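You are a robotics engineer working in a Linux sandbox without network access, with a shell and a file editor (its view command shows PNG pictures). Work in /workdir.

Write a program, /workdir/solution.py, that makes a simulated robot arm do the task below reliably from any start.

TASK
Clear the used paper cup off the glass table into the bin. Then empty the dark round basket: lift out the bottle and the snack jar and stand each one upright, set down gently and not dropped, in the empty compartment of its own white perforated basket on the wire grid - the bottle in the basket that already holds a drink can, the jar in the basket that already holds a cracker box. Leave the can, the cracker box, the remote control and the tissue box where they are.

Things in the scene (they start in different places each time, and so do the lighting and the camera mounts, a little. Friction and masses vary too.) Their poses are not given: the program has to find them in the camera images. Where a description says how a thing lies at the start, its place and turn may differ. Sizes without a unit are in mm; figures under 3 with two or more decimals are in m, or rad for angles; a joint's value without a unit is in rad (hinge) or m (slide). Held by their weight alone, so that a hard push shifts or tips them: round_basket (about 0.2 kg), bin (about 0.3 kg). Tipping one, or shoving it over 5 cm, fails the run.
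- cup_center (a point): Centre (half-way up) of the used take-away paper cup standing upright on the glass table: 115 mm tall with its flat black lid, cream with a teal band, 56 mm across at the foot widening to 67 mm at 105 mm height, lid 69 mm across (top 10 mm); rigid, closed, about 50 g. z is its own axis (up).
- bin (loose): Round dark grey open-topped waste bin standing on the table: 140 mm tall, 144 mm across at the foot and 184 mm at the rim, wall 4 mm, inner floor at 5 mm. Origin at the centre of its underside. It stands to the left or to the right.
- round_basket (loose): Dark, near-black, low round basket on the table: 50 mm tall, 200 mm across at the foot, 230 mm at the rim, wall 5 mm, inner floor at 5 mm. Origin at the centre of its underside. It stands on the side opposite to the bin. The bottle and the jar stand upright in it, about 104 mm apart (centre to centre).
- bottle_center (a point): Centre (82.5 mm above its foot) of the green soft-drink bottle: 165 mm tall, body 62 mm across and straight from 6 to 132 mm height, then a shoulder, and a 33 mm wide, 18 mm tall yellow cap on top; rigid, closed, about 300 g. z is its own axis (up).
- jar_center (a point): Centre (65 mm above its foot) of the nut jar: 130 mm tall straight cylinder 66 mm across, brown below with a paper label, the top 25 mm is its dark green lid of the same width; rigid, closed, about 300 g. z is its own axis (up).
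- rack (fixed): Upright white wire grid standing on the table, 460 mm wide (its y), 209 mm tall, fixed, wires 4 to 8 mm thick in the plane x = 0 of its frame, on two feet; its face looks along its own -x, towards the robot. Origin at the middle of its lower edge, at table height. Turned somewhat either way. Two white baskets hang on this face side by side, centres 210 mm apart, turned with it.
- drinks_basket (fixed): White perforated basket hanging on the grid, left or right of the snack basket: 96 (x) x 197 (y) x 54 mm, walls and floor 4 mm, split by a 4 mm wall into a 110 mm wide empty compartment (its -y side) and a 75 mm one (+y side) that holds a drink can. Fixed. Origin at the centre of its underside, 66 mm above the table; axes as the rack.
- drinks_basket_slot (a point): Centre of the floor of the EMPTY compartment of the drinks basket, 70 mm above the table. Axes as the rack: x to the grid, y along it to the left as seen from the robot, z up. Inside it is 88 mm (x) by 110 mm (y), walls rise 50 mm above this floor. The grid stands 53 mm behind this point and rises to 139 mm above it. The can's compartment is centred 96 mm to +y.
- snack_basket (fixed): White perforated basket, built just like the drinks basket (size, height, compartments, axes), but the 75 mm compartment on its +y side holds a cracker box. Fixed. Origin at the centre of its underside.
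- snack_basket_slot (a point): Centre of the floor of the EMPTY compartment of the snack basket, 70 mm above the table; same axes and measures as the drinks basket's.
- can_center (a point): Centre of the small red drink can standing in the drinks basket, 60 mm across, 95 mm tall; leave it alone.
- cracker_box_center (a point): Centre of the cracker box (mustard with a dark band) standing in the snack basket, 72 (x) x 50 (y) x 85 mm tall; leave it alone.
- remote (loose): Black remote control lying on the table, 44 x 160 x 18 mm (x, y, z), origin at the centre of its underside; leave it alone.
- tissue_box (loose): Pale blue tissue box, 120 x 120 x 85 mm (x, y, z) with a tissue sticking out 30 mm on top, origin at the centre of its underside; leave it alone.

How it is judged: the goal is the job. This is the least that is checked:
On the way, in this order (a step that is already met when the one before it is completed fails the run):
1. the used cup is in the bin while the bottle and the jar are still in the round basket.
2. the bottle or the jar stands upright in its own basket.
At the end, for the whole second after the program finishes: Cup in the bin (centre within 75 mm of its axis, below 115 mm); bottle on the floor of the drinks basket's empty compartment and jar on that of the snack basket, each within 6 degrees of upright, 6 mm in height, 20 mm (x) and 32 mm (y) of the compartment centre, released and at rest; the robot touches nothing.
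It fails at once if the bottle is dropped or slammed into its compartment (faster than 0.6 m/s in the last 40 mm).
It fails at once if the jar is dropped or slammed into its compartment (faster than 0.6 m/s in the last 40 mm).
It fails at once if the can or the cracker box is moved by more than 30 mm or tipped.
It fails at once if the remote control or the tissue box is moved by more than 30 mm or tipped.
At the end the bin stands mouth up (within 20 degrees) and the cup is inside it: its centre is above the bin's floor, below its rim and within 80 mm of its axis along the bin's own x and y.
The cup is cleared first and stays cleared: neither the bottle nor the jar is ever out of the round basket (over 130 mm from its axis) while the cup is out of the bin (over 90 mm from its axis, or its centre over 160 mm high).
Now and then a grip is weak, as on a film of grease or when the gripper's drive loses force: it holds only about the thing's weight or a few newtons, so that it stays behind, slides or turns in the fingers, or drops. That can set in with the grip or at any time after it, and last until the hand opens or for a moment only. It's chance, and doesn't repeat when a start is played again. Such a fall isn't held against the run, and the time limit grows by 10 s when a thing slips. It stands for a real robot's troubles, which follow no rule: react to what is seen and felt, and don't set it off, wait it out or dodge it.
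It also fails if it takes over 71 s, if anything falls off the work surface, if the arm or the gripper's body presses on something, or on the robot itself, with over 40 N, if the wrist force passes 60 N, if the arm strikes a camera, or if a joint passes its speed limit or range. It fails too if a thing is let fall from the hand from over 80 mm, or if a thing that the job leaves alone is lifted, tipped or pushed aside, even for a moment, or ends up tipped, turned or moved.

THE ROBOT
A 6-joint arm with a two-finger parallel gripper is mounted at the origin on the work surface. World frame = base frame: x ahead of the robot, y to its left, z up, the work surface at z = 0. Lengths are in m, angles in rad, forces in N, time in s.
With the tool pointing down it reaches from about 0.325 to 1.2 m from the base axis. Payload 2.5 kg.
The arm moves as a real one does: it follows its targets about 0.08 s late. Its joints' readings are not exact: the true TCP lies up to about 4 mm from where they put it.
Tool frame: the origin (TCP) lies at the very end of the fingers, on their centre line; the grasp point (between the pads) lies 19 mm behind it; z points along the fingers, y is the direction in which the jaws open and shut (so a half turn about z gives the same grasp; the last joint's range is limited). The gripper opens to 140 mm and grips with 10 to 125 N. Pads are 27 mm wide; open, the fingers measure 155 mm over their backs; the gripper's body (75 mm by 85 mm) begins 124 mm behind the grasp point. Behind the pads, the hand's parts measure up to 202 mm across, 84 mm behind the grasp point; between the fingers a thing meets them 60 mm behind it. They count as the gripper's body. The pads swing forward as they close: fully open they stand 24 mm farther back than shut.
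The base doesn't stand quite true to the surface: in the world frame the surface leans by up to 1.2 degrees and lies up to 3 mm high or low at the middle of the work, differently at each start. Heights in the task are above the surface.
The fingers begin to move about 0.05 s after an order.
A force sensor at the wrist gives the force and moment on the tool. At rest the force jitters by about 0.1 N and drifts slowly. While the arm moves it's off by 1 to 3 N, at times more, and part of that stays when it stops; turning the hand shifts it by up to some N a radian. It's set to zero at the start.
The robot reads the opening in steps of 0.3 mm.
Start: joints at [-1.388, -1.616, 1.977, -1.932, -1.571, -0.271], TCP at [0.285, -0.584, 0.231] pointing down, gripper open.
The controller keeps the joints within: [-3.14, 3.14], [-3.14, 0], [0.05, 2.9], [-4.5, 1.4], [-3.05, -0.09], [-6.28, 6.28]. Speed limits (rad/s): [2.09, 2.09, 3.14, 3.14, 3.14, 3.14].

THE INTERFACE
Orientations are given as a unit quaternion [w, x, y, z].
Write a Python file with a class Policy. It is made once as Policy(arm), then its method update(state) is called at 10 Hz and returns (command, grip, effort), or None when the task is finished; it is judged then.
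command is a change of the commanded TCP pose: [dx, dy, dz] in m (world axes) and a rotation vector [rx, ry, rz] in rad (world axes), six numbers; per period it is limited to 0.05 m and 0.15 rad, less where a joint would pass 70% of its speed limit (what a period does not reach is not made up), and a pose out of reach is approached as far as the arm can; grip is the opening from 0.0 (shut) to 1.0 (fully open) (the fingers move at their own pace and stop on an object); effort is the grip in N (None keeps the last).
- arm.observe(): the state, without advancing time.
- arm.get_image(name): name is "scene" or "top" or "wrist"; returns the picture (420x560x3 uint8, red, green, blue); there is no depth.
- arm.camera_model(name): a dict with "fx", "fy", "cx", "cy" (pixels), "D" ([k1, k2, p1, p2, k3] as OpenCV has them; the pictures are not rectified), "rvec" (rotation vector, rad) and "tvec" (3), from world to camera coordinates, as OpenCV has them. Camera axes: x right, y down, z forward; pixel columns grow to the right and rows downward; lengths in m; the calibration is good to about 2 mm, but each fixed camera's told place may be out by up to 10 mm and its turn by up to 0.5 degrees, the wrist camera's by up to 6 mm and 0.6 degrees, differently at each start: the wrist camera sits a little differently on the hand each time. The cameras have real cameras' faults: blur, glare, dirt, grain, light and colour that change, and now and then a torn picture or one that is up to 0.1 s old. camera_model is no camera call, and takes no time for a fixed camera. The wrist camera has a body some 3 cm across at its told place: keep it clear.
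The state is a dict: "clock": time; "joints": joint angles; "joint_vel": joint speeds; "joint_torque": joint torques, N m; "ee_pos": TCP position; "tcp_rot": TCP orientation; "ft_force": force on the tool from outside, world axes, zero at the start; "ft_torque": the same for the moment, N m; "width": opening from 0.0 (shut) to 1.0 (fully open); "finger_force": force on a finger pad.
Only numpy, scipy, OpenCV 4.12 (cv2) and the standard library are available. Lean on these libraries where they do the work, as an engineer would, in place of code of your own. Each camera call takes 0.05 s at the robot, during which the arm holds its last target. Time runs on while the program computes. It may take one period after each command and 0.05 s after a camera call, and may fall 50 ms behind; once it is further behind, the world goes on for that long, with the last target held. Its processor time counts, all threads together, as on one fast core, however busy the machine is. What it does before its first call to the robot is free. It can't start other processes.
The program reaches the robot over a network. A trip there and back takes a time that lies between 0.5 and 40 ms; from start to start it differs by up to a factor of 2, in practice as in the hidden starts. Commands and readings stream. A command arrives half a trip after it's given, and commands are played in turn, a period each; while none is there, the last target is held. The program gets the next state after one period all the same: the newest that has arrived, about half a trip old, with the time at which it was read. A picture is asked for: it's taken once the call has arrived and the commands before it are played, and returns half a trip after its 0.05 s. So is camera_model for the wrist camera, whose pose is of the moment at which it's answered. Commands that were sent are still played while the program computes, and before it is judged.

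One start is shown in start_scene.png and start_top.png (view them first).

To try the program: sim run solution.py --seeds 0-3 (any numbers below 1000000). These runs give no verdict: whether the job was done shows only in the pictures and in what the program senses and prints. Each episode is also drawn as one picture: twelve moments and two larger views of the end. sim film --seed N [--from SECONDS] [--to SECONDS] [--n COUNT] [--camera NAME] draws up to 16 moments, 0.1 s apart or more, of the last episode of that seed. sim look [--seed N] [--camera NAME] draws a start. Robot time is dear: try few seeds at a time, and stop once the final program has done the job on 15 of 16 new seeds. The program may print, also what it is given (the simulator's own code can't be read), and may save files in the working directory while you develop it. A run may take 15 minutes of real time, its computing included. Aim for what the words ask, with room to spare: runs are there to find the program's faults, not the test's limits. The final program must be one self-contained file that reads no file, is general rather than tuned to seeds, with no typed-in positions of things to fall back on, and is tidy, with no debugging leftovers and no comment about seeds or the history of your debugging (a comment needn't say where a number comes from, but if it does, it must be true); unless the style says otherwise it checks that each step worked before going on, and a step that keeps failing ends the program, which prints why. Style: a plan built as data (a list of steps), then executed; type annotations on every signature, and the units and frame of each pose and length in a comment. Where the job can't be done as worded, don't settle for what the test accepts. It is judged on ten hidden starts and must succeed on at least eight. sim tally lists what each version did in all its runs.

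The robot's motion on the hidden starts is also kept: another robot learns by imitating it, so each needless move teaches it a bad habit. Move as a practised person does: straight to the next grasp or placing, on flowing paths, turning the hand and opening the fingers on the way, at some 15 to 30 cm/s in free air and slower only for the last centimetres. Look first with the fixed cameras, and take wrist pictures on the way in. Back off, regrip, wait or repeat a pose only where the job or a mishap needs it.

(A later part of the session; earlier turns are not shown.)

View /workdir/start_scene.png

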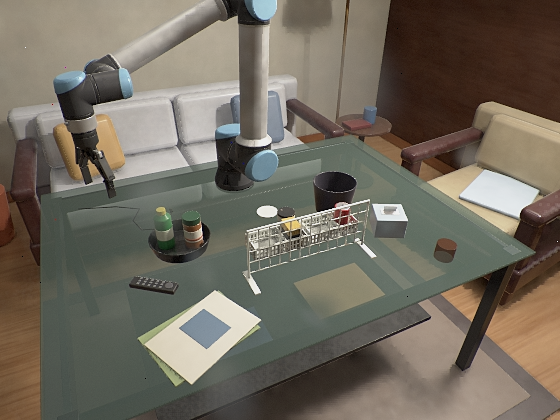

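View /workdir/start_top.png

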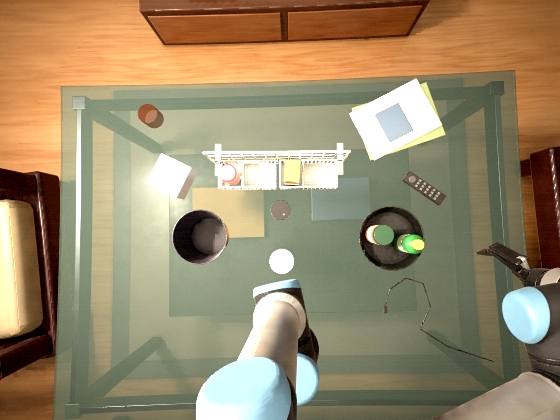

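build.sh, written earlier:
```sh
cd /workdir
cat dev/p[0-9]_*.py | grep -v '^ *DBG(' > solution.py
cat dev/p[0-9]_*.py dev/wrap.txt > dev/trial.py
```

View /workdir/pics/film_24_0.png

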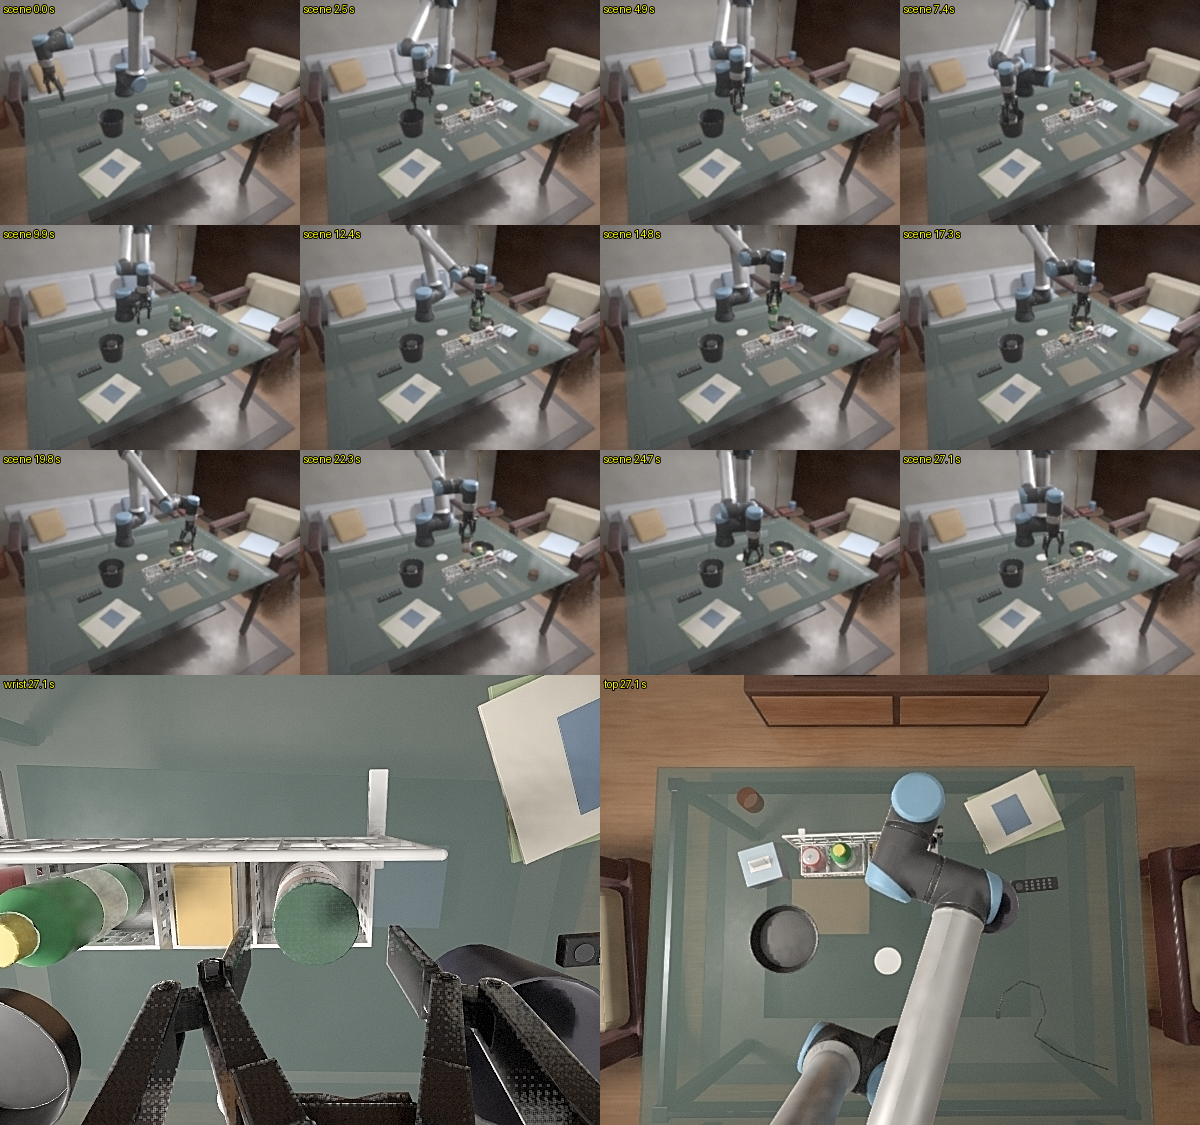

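```bash
cd /workdir; cat > dev/ed.py <<'E'
def sub(p,*pairs):
    s=open(p).read()
    for a,b in pairs:
        assert a in s,a
        s=s.replace(a,b)
    open(p,'w').write(s)
E
python3 - <<'E'
import sys;sys.path.insert(0,'dev');from ed import sub
sub('dev/p5_motion.py',("0.27, 0.15, 0.02 ","0.27, 0.15, 0.012 "),
('''            continue
        for x, y, z in transform(thing.pose(), np.outer([0, 0.5, 1], [0, 0, shape.height])):
            rows.append((x, y, shape.radius, z + shape.radius * abs(np.sin(thing.pitch))))
''','''        elif shape is CRACKERS:
            rows += [(x, y, 0.028, z) for x, y, z in transform(
                thing.pose(), [(-0.015, 0, shape.height), (0.015, 0, shape.height)])]
        else:
            rows += [(x, y, shape.radius, z + shape.radius * abs(np.sin(thing.pitch))) for x, y, z
                     in transform(thing.pose(), np.outer([0.1, 0.5, 1], [0, 0, shape.height]))]
'''),
("(0, 0.25, 0.5, 0.75, 1), np.arange(-3, 4) * 0.04,\n                                             (0, 0.03, 0.06, 0.1))]","(0, 0.2, 0.4, 0.6, 0.75, 0.9, 1),\n                                             np.arange(-5, 6) * 0.025, (0, 0.03, 0.06, 0.1))]"))
sub('dev/p6_policy.py',
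("hover = shape.height - shape.grip_height - load.z + HOVER - 0.01","hover = max(shape.height, BIN.height) - shape.grip_height - load.z + HOVER - 0.01"),
("above(0.008), APPROACH / 2","above(0.004), APPROACH / 2"),
("clear = above(shape.height - shape.grip_height - self.load.z + MARGIN)","clear = above(max(shape.height, rim - spot()[2]) - shape.grip_height - self.load.z + MARGIN)"))
sub('dev/wrap.txt',('''        if r is None:
''','''        if r is None and not any('jar' in x[1] for x in _L[-1:]) and _ST.get('idle',0)<15:
            _ST['idle']=_ST.get('idle',0)+1; return np.zeros(6),self.opening/.14,20
        if r is None:
'''),("_L.clear();","_L.clear(); _ST.clear();"))
E
sh dev/build.sh; sim run dev/trial.py --seeds 1-6
```

```text
seed 1: ran (28.36 s, 0.24 s of it while the program computed)
  peaks (forces smoothed over 0.04 s; joint_speed as a share of its limit): {'wrist_N': 25.66, 'joint_speed': 0.35}
  printed:
    done in 26.9 s
    data/run_15886577.pkl
seed 2: ran (28.41 s, 0.32 s of it while the program computed)
  peaks (forces smoothed over 0.04 s; joint_speed as a share of its limit): {'wrist_N': 24.97, 'joint_speed': 0.32}
  printed:
    done in 26.9 s
    data/run_15901902.pkl
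seed 3: ran (26.92 s, 0.33 s of it while the program computed)
  peaks (forces smoothed over 0.04 s; joint_speed as a share of its limit): {'wrist_N': 25.74, 'joint_speed': 0.29}
  printed:
    done in 25.5 s
    data/run_15870702.pkl
seed 4: ran (28.21 s, 0.41 s of it while the program computed)
  peaks (forces smoothed over 0.04 s; joint_speed as a share of its limit): {'wrist_N': 18.63, 'joint_speed': 0.35}
  printed:
    done in 26.7 s
    data/run_15884074.pkl
seed 5: ran (29.01 s, 0.29 s of it while the program computed)
  peaks (forces smoothed over 0.04 s; joint_speed as a share of its limit): {'wrist_N': 22.15, 'joint_speed': 0.38}
  printed:
    done in 27.5 s
    data/run_15969029.pkl
seed 6: ran (8.17 s, 0.28 s of it while the program computed)
  peaks (forces smoothed over 0.04 s; joint_speed as a share of its limit): {'wrist_N': 4.33, 'joint_speed': 0.26}
  printed:
    5.2 s, pick up the cup: the cup slipped out of the fingers
    data/run_15942084.pkl
seed 1 drawn, picture: /workdir/pics/film_30_1.png
seed 2 drawn, picture: /workdir/pics/film_30_2.png
seed 3 drawn, picture: /workdir/pics/film_30_3.png
seed 4 drawn, picture: /workdir/pics/film_30_4.png
seed 5 drawn, picture: /workdir/pics/film_30_5.png
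seed 6 drawn, picture: /workdir/pics/film_30_6.png
6 run
```

```bash
cd /workdir; python3 dev/show.py data/run_15942084.pkl 3.8 5.6; for r in 15886577 15901902 15870702 15884074 15969029; do python3 dev/show.py data/run_$r.pkl 0 0 | grep -v '^0.0'; python3 - <<E
import pickle,numpy as np
d=pickle.load(open('data/run_$r.pkl','rb'));L=[x for x in d['log'] if x[4]]
print('minf',min(x[0]['finger_force'] for x in L),'maxFz',[(round(x[0]['clock'],1),round(x[0]['ft_force'][2])) for x in d['log'] if x[0]['ft_force'][2]>5])
E
done
```

View /workdir/pics/film_30_6.png

```text
2.8 w:cup 0.52/0.8(-4.1,0.6) w:rack 0.50/0.2(-3.3,-0.8) w:rack None
3.3 w:cup 0.61/1.0(-0.2,-0.1)
3.81 [ 0.532 -0.033  0.114] 0.0919 [-2.6 -0.5  0.1] w104.9 f0.0 cpu0 0
3.91 [ 0.532 -0.033  0.101] 0.0830 [-2.6  0.9 -0.7] w104.9 f0.0 cpu0 0
4.01 [ 0.532 -0.033  0.09 ] 0.0772 [-2.4  0.2 -0.6] w104.9 f0.0 cpu0 0
4.11 [ 0.532 -0.033  0.082] 0.0747 [-3.3 -0.6 -0.6] w104.9 f0.0 cpu0 0
4.21 [ 0.532 -0.033  0.077] 0.0739 [-2.6  0.2 -0. ] w104.9 f0.0 cpu0 0
4.31 [ 0.532 -0.033  0.075] 0.0739 [-2.4  0.3 -0.2] w95.1 f0.0 cpu0 0
4.41 [ 0.532 -0.033  0.074] 0.0739 [-2.4  0.1 -0.4] w70.0 f0.0 cpu1 0
4.51 [ 0.533 -0.033  0.074] 0.0739 [-3.3 -0.   3.6] w68.1 f19.9 cpu1 0
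4.61 [ 0.533 -0.033  0.074] 0.0750 [-1.9 -0.3  0. ] w68.1 f20.7 cpu0 1
4.71 [ 0.532 -0.033  0.074] 0.0784 [-2.6 -0.1 -0.5] w68.5 f6.9 cpu0 1
4.81 [ 0.532 -0.033  0.076] 0.0865 [-2.   0.1 -0.7] w68.8 f5.0 cpu0 1
4.91 [ 0.532 -0.033  0.08 ] 0.0997 [-1.7  0.6 -1.8] w68.8 f4.7 cpu0 1
5.01 [ 0.532 -0.033  0.09 ] 0.1184 [-1.   0.1 -0.9] w68.8 f4.1 cpu2 1
5.11 [ 0.532 -0.033  0.104] 0.1399 [ 0.  -0.9 -2.7] w68.8 f3.3 cpu0 1
5.21 [ 0.532 -0.033  0.123] 0.1399 [-2.9 -0.3 -1.2] w52.1 f0.0 cpu0 1
5.31 [ 0.533 -0.034  0.139] 0.1399 [-1.8  0.2  1.9] w11.9 f0.0 cpu0 1
5.41 [ 0.533 -0.033  0.14 ] 0.1399 [-2.3  0.2 -0. ] w0.0 f0.0 cpu0 1
5.51 [ 0.532 -0.033  0.14 ] 0.1399 [-2.4 -0.1  0.4] w0.0 f0.0 cpu0 1
3.1 w:cup 0.58/0.9(0.8,-3.5) w:rack 0.56/0.2(1.3,-3.5) w:rack 0.52/0.2(0.9,-3.7)
3.4 w:cup 0.59/1.0(1.4,-0.2)
5.5 :route [[0.544, 0.039, 0.207], [0.435, 0.182, 0.257], [0.362, 0.277, 0.258]]
6.5 w:load 0.73/0.7(0.3,-0.2) w:bin 0.57/0.4(0.7,0.7)
7.0 w:load 0.80/0.7(-0.3,-0.0) w:bin 0.85/0.6(0.3,0.9)
8.8 :touch [0.85, 0.155, 1.14]
9.5 w:cup 0.62/1.0(-0.9,-1.0) :route [[0.36, 0.276, 0.17], [0.416, -0.28, 0.204]]
11.6 w:bott 0.89/1.0(1.0,0.7) w:roun 0.78/0.8(0.9,-0.2)
11.9 w:bott 0.91/1.0(-0.2,0.3)
14.1 :route [[0.414, -0.28, 0.232], [0.549, 0.035, 0.257], [0.651, 0.106, 0.257]]
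15.7 w:load 0.81/0.8(-0.2,0.1) w:rack 0.59/0.5(0.3,-0.3) w:rack 0.58/0.6(-0.0,0.5)
16.2 w:load 0.85/0.8(-0.2,0.1) w:rack 0.70/0.5(0.4,0.1) w:rack 0.68/0.7(-0.1,0.4)
17.8 :touch [0.067, 0.01, -4.128]
18.5 w:bott 0.76/1.0(0.0,-0.9) :route [[0.651, 0.106, 0.264], [0.622, 0.02, 0.264], [0.507, -0.324, 0.179]]
20.3 w:jar 0.89/0.8(0.8,0.5) w:roun 0.72/0.9(0.7,-0.0)
20.6 w:jar 0.90/1.0(0.2,-0.0)
22.8 :route [[0.507, -0.324, 0.204], [0.68, -0.103, 0.229]]
23.7 w:load 0.86/0.8(-0.4,0.1) w:rack 0.61/0.6(0.1,0.0) w:rack None
24.2 w:load 0.76/0.8(-0.3,0.1) w:rack 0.68/0.6(-0.2,-0.1) w:rack 0.67/0.2(-1.1,0.1)
25.7 :touch [0.129, 0.025, -2.663]
26.4 w:jar 0.65/0.9(-0.3,0.2)
minf 19.948829412460327 maxFz [(8.8, 23), (17.8, 12), (25.7, 20)]
2.8 w:cup 0.48/0.8(2.1,1.2) w:rack 0.67/0.2(2.8,-0.0) w:rack None
3.2 w:cup 0.62/1.0(1.0,0.3)
5.2 :route [[0.533, -0.042, 0.209], [0.383, -0.272, 0.255], [0.333, -0.349, 0.253]]
6.5 w:load 0.74/0.7(-0.2,0.2) w:bin 0.61/0.5(0.5,1.0)
7.0 w:load 0.71/0.7(-0.2,0.2) w:bin 0.59/0.7(2.8,0.2)
9.6 :touch [0.397, -0.633, -7.102]
10.3 w:cup 0.55/1.0(-1.0,0.3) :route [[0.33, -0.349, 0.165], [0.507, 0.312, 0.211]]
12.8 w:bott 0.74/0.9(1.7,0.3) w:roun 0.70/0.7(0.7,1.1)
13.2 w:bott 0.79/1.0(-0.2,0.6)
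15.3 :route [[0.506, 0.311, 0.24], [0.585, 0.122, 0.262], [0.665, 0.1, 0.262]]
16.2 w:load 0.64/0.8(-0.1,0.7) w:rack 0.74/0.2(-0.7,1.1) w:rack 0.68/0.8(-0.5,0.4)
16.7 w:load 0.56/0.8(-0.3,0.8) w:rack 0.72/0.4(-0.1,-0.3) w:rack 0.72/0.7(-0.1,-0.9)
17.9 :touch [0.093, -0.064, 0.403]
18.6 w:bott 0.62/1.0(0.3,-0.3) :route [[0.665, 0.1, 0.269], [0.563, 0.167, 0.269], [0.411, 0.27, 0.185]]
19.9 w:jar 0.69/0.9(0.5,-0.2) w:roun 0.63/0.8(0.1,0.3)
20.2 w:jar 0.77/1.0(0.5,-0.1)
22.4 :route [[0.411, 0.268, 0.211], [0.588, -0.1, 0.261], [0.654, -0.11, 0.231]]
24.1 w:load 0.60/0.8(0.1,-0.1) w:rack 0.63/0.9(0.8,-0.5) w:rack 0.63/0.4(0.3,-0.9)
24.5 w:load 0.59/0.8(0.0,-0.1) w:rack 0.72/0.7(0.2,-0.5) w:rack 0.66/0.2(-0.1,-0.8)
25.8 :touch [0.156, -0.068, 0.551]
26.5 w:jar 0.60/0.8(0.0,1.7)
minf 19.164310097694397 maxFz [(9.6, 23), (17.9, 9), (25.8, 14)]
2.8 w:cup 0.51/0.8(-3.7,1.5) w:rack 0.55/0.1(-5.0,0.0) w:rack 0.57/0.1(-6.9,1.2)
3.2 w:cup 0.70/1.0(-1.1,0.2)
5.3 :route [[0.491, -0.038, 0.208], [0.48, 0.002, 0.258], [0.439, 0.16, 0.258]]
6.0 w:load 0.68/0.7(-0.2,0.1) w:bin 0.76/0.5(-0.8,1.5)
6.4 w:load 0.72/0.7(-0.4,0.1) w:bin 0.69/0.6(-0.4,0.4)
8.3 :touch [0.049, -0.002, 0.307]
9.0 w:cup 0.61/1.0(-0.9,-0.4) :route [[0.438, 0.161, 0.17], [0.447, -0.408, 0.204]]
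11.1 w:bott 0.80/1.0(5.2,-3.2) w:roun 0.54/0.8(3.3,-2.6)
11.6 w:bott 0.81/1.0(-2.3,1.0)
13.6 :route [[0.448, -0.409, 0.233], [0.532, -0.371, 0.259], [0.659, -0.081, 0.26]]
15.0 w:load 0.70/0.8(-0.2,-0.0) w:rack 0.67/0.7(-1.1,-0.8) w:rack 0.66/0.2(-3.2,-0.3)
15.5 w:load 0.59/0.8(-0.2,-0.2) w:rack 0.70/0.7(-1.1,0.3) w:rack 0.68/0.3(-1.6,0.4)
16.5 :touch [0.452, -0.013, 3.742]
17.2 w:bott 0.63/1.0(-0.1,0.0) :route [[0.659, -0.08, 0.267], [0.569, -0.17, 0.266], [0.433, -0.304, 0.18]]
18.5 w:jar 0.80/0.9(-0.5,-0.1) w:roun 0.67/0.8(-0.6,-0.1)
18.8 w:jar 0.81/1.0(0.3,0.2)
21.0 :route [[0.432, -0.304, 0.205], [0.568, 0.106, 0.262], [0.634, 0.128, 0.233]]
22.8 w:load 0.57/0.7(-0.2,-0.3) w:rack 0.68/0.5(-0.2,-0.4) w:rack 0.61/0.7(-0.7,-1.1)
23.2 w:load 0.56/0.7(-0.2,-0.1) w:rack 0.71/0.4(-0.3,-0.3) w:rack 0.69/0.6(-0.9,-0.4)
24.3 :touch [0.33, -0.033, 3.555]
25.0 w:jar 0.62/0.9(0.4,0.7)
minf 19.72050704061985 maxFz [(8.3, 10), (16.5, 24), (24.3, 21)]
3.2 w:cup 0.40/0.8(-3.1,-3.2) w:rack 0.52/0.3(-3.8,-4.7) w:rack 0.55/0.2(-3.9,-4.7)
3.7 w:cup 0.65/1.0(-1.4,0.2)
5.7 :route [[0.544, 0.063, 0.209], [0.409, -0.195, 0.259], [0.364, -0.281, 0.259]]
7.0 w:load 0.70/0.7(-0.2,-0.7) w:bin 0.61/0.5(-0.2,-0.7)
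7.5 w:load 0.67/0.7(-0.0,-0.5) w:bin 0.67/0.6(1.1,0.5)
9.2 :touch [0.09, -0.059, 3.143]
9.8 w:cup 0.62/1.0(-0.6,0.8) :route [[0.363, -0.282, 0.171], [0.413, 0.336, 0.207]]
12.1 w:bott 0.75/0.8(-0.0,2.0) w:roun 0.75/0.7(-0.3,2.8)
12.5 w:bott 0.78/1.0(0.3,0.5)
14.6 :route [[0.409, 0.336, 0.236], [0.615, 0.136, 0.259], [0.656, 0.136, 0.259]]
15.7 w:load 0.57/0.8(-0.5,-1.2) w:rack 0.69/0.3(0.2,-0.9) w:rack 0.65/0.8(-0.2,-0.1)
16.2 w:load 0.57/0.8(-0.4,-1.7) w:rack 0.70/0.4(0.5,-0.6) w:rack 0.70/0.7(-0.2,0.1)
17.5 :touch [0.345, -0.034, -0.35]
18.2 w:bott 0.65/1.0(-0.5,0.4) :route [[0.656, 0.136, 0.266], [0.52, 0.2, 0.267], [0.315, 0.295, 0.183]]
19.7 w:jar 0.71/1.0(0.9,1.3) w:roun 0.70/0.7(-0.0,1.0)
20.0 w:jar 0.76/1.0(0.1,0.9)
22.2 :route [[0.314, 0.293, 0.21], [0.584, -0.072, 0.232], [0.655, -0.074, 0.231]]
24.0 w:load 0.55/0.7(-0.8,-0.1) w:rack 0.59/0.8(0.9,-1.1) w:rack 0.56/0.3(0.4,-0.4)
24.4 w:load 0.54/0.7(-0.9,-0.3) w:rack 0.67/0.7(0.4,-0.9) w:rack 0.62/0.2(-0.4,-0.4)
25.6 :touch [-0.204, 0.058, 1.216]
26.3 w:jar 0.58/0.9(-0.6,0.4)
minf 20.082423090934753 maxFz [(9.2, 19), (17.5, 16), (25.6, 9)]
2.9 w:cup 0.56/0.7(-1.9,0.9) w:rack 0.63/0.1(-1.2,-0.1) w:rack 0.59/0.2(-1.5,-0.4)
3.3 w:cup 0.69/1.0(-1.0,0.2)
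5.3 :route [[0.503, 0.021, 0.208], [0.406, 0.165, 0.26], [0.341, 0.262, 0.261]]
6.3 w:load 0.70/0.7(-0.3,-0.4) w:bin 0.54/0.4(-3.9,4.1)
6.8 w:load 0.72/0.7(-0.8,-0.1) w:bin 0.75/0.6(-0.7,1.2)
8.6 :touch [0.453, -0.007, 2.0]
9.3 w:cup 0.67/1.0(-1.6,-0.3) :route [[0.339, 0.264, 0.172], [0.397, -0.431, 0.2]]
11.8 w:bott 0.77/0.9(-0.0,-1.4) w:roun 0.66/0.8(0.6,-1.5)
12.2 w:bott 0.81/1.0(0.1,-0.7)
14.3 :route [[0.4, -0.431, 0.228], [0.4, -0.432, 0.373], [0.655, 0.063, 0.379], [0.655, 0.064, 0.259]]
17.4 w:load 0.70/0.8(-0.8,-0.4) w:rack 0.74/0.7(0.1,0.2) w:rack 0.75/0.7(-0.0,-0.1)
17.8 w:load 0.72/0.8(-0.7,-0.6) w:rack 0.78/0.4(0.0,0.3) w:rack 0.80/0.6(-0.2,0.0)
18.9 :touch [-0.256, 0.005, 2.867]
19.6 w:bott 0.77/1.0(0.8,-0.5) :route [[0.655, 0.064, 0.266], [0.616, -0.018, 0.265], [0.462, -0.346, 0.176]]
21.3 w:jar 0.86/0.8(0.0,0.0) w:roun 0.69/0.8(0.1,-0.1)
21.7 w:jar 0.83/1.0(-0.1,-0.4)
23.9 :route [[0.463, -0.346, 0.202], [0.666, -0.146, 0.229]]
24.8 w:load 0.68/0.7(0.1,-0.6) w:rack 0.57/0.5(1.2,-1.1) w:rack None
25.2 w:load 0.66/0.7(0.4,-1.0) w:rack 0.69/0.7(0.2,-0.2) w:rack 0.71/0.2(0.3,-0.3)
26.4 :touch [-0.196, 0.092, 1.325]
27.1 w:jar 0.69/0.9(0.5,-0.2)
minf 19.76683683412375 maxFz [(8.6, 19), (18.9, 8), (26.4, 8)]
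```

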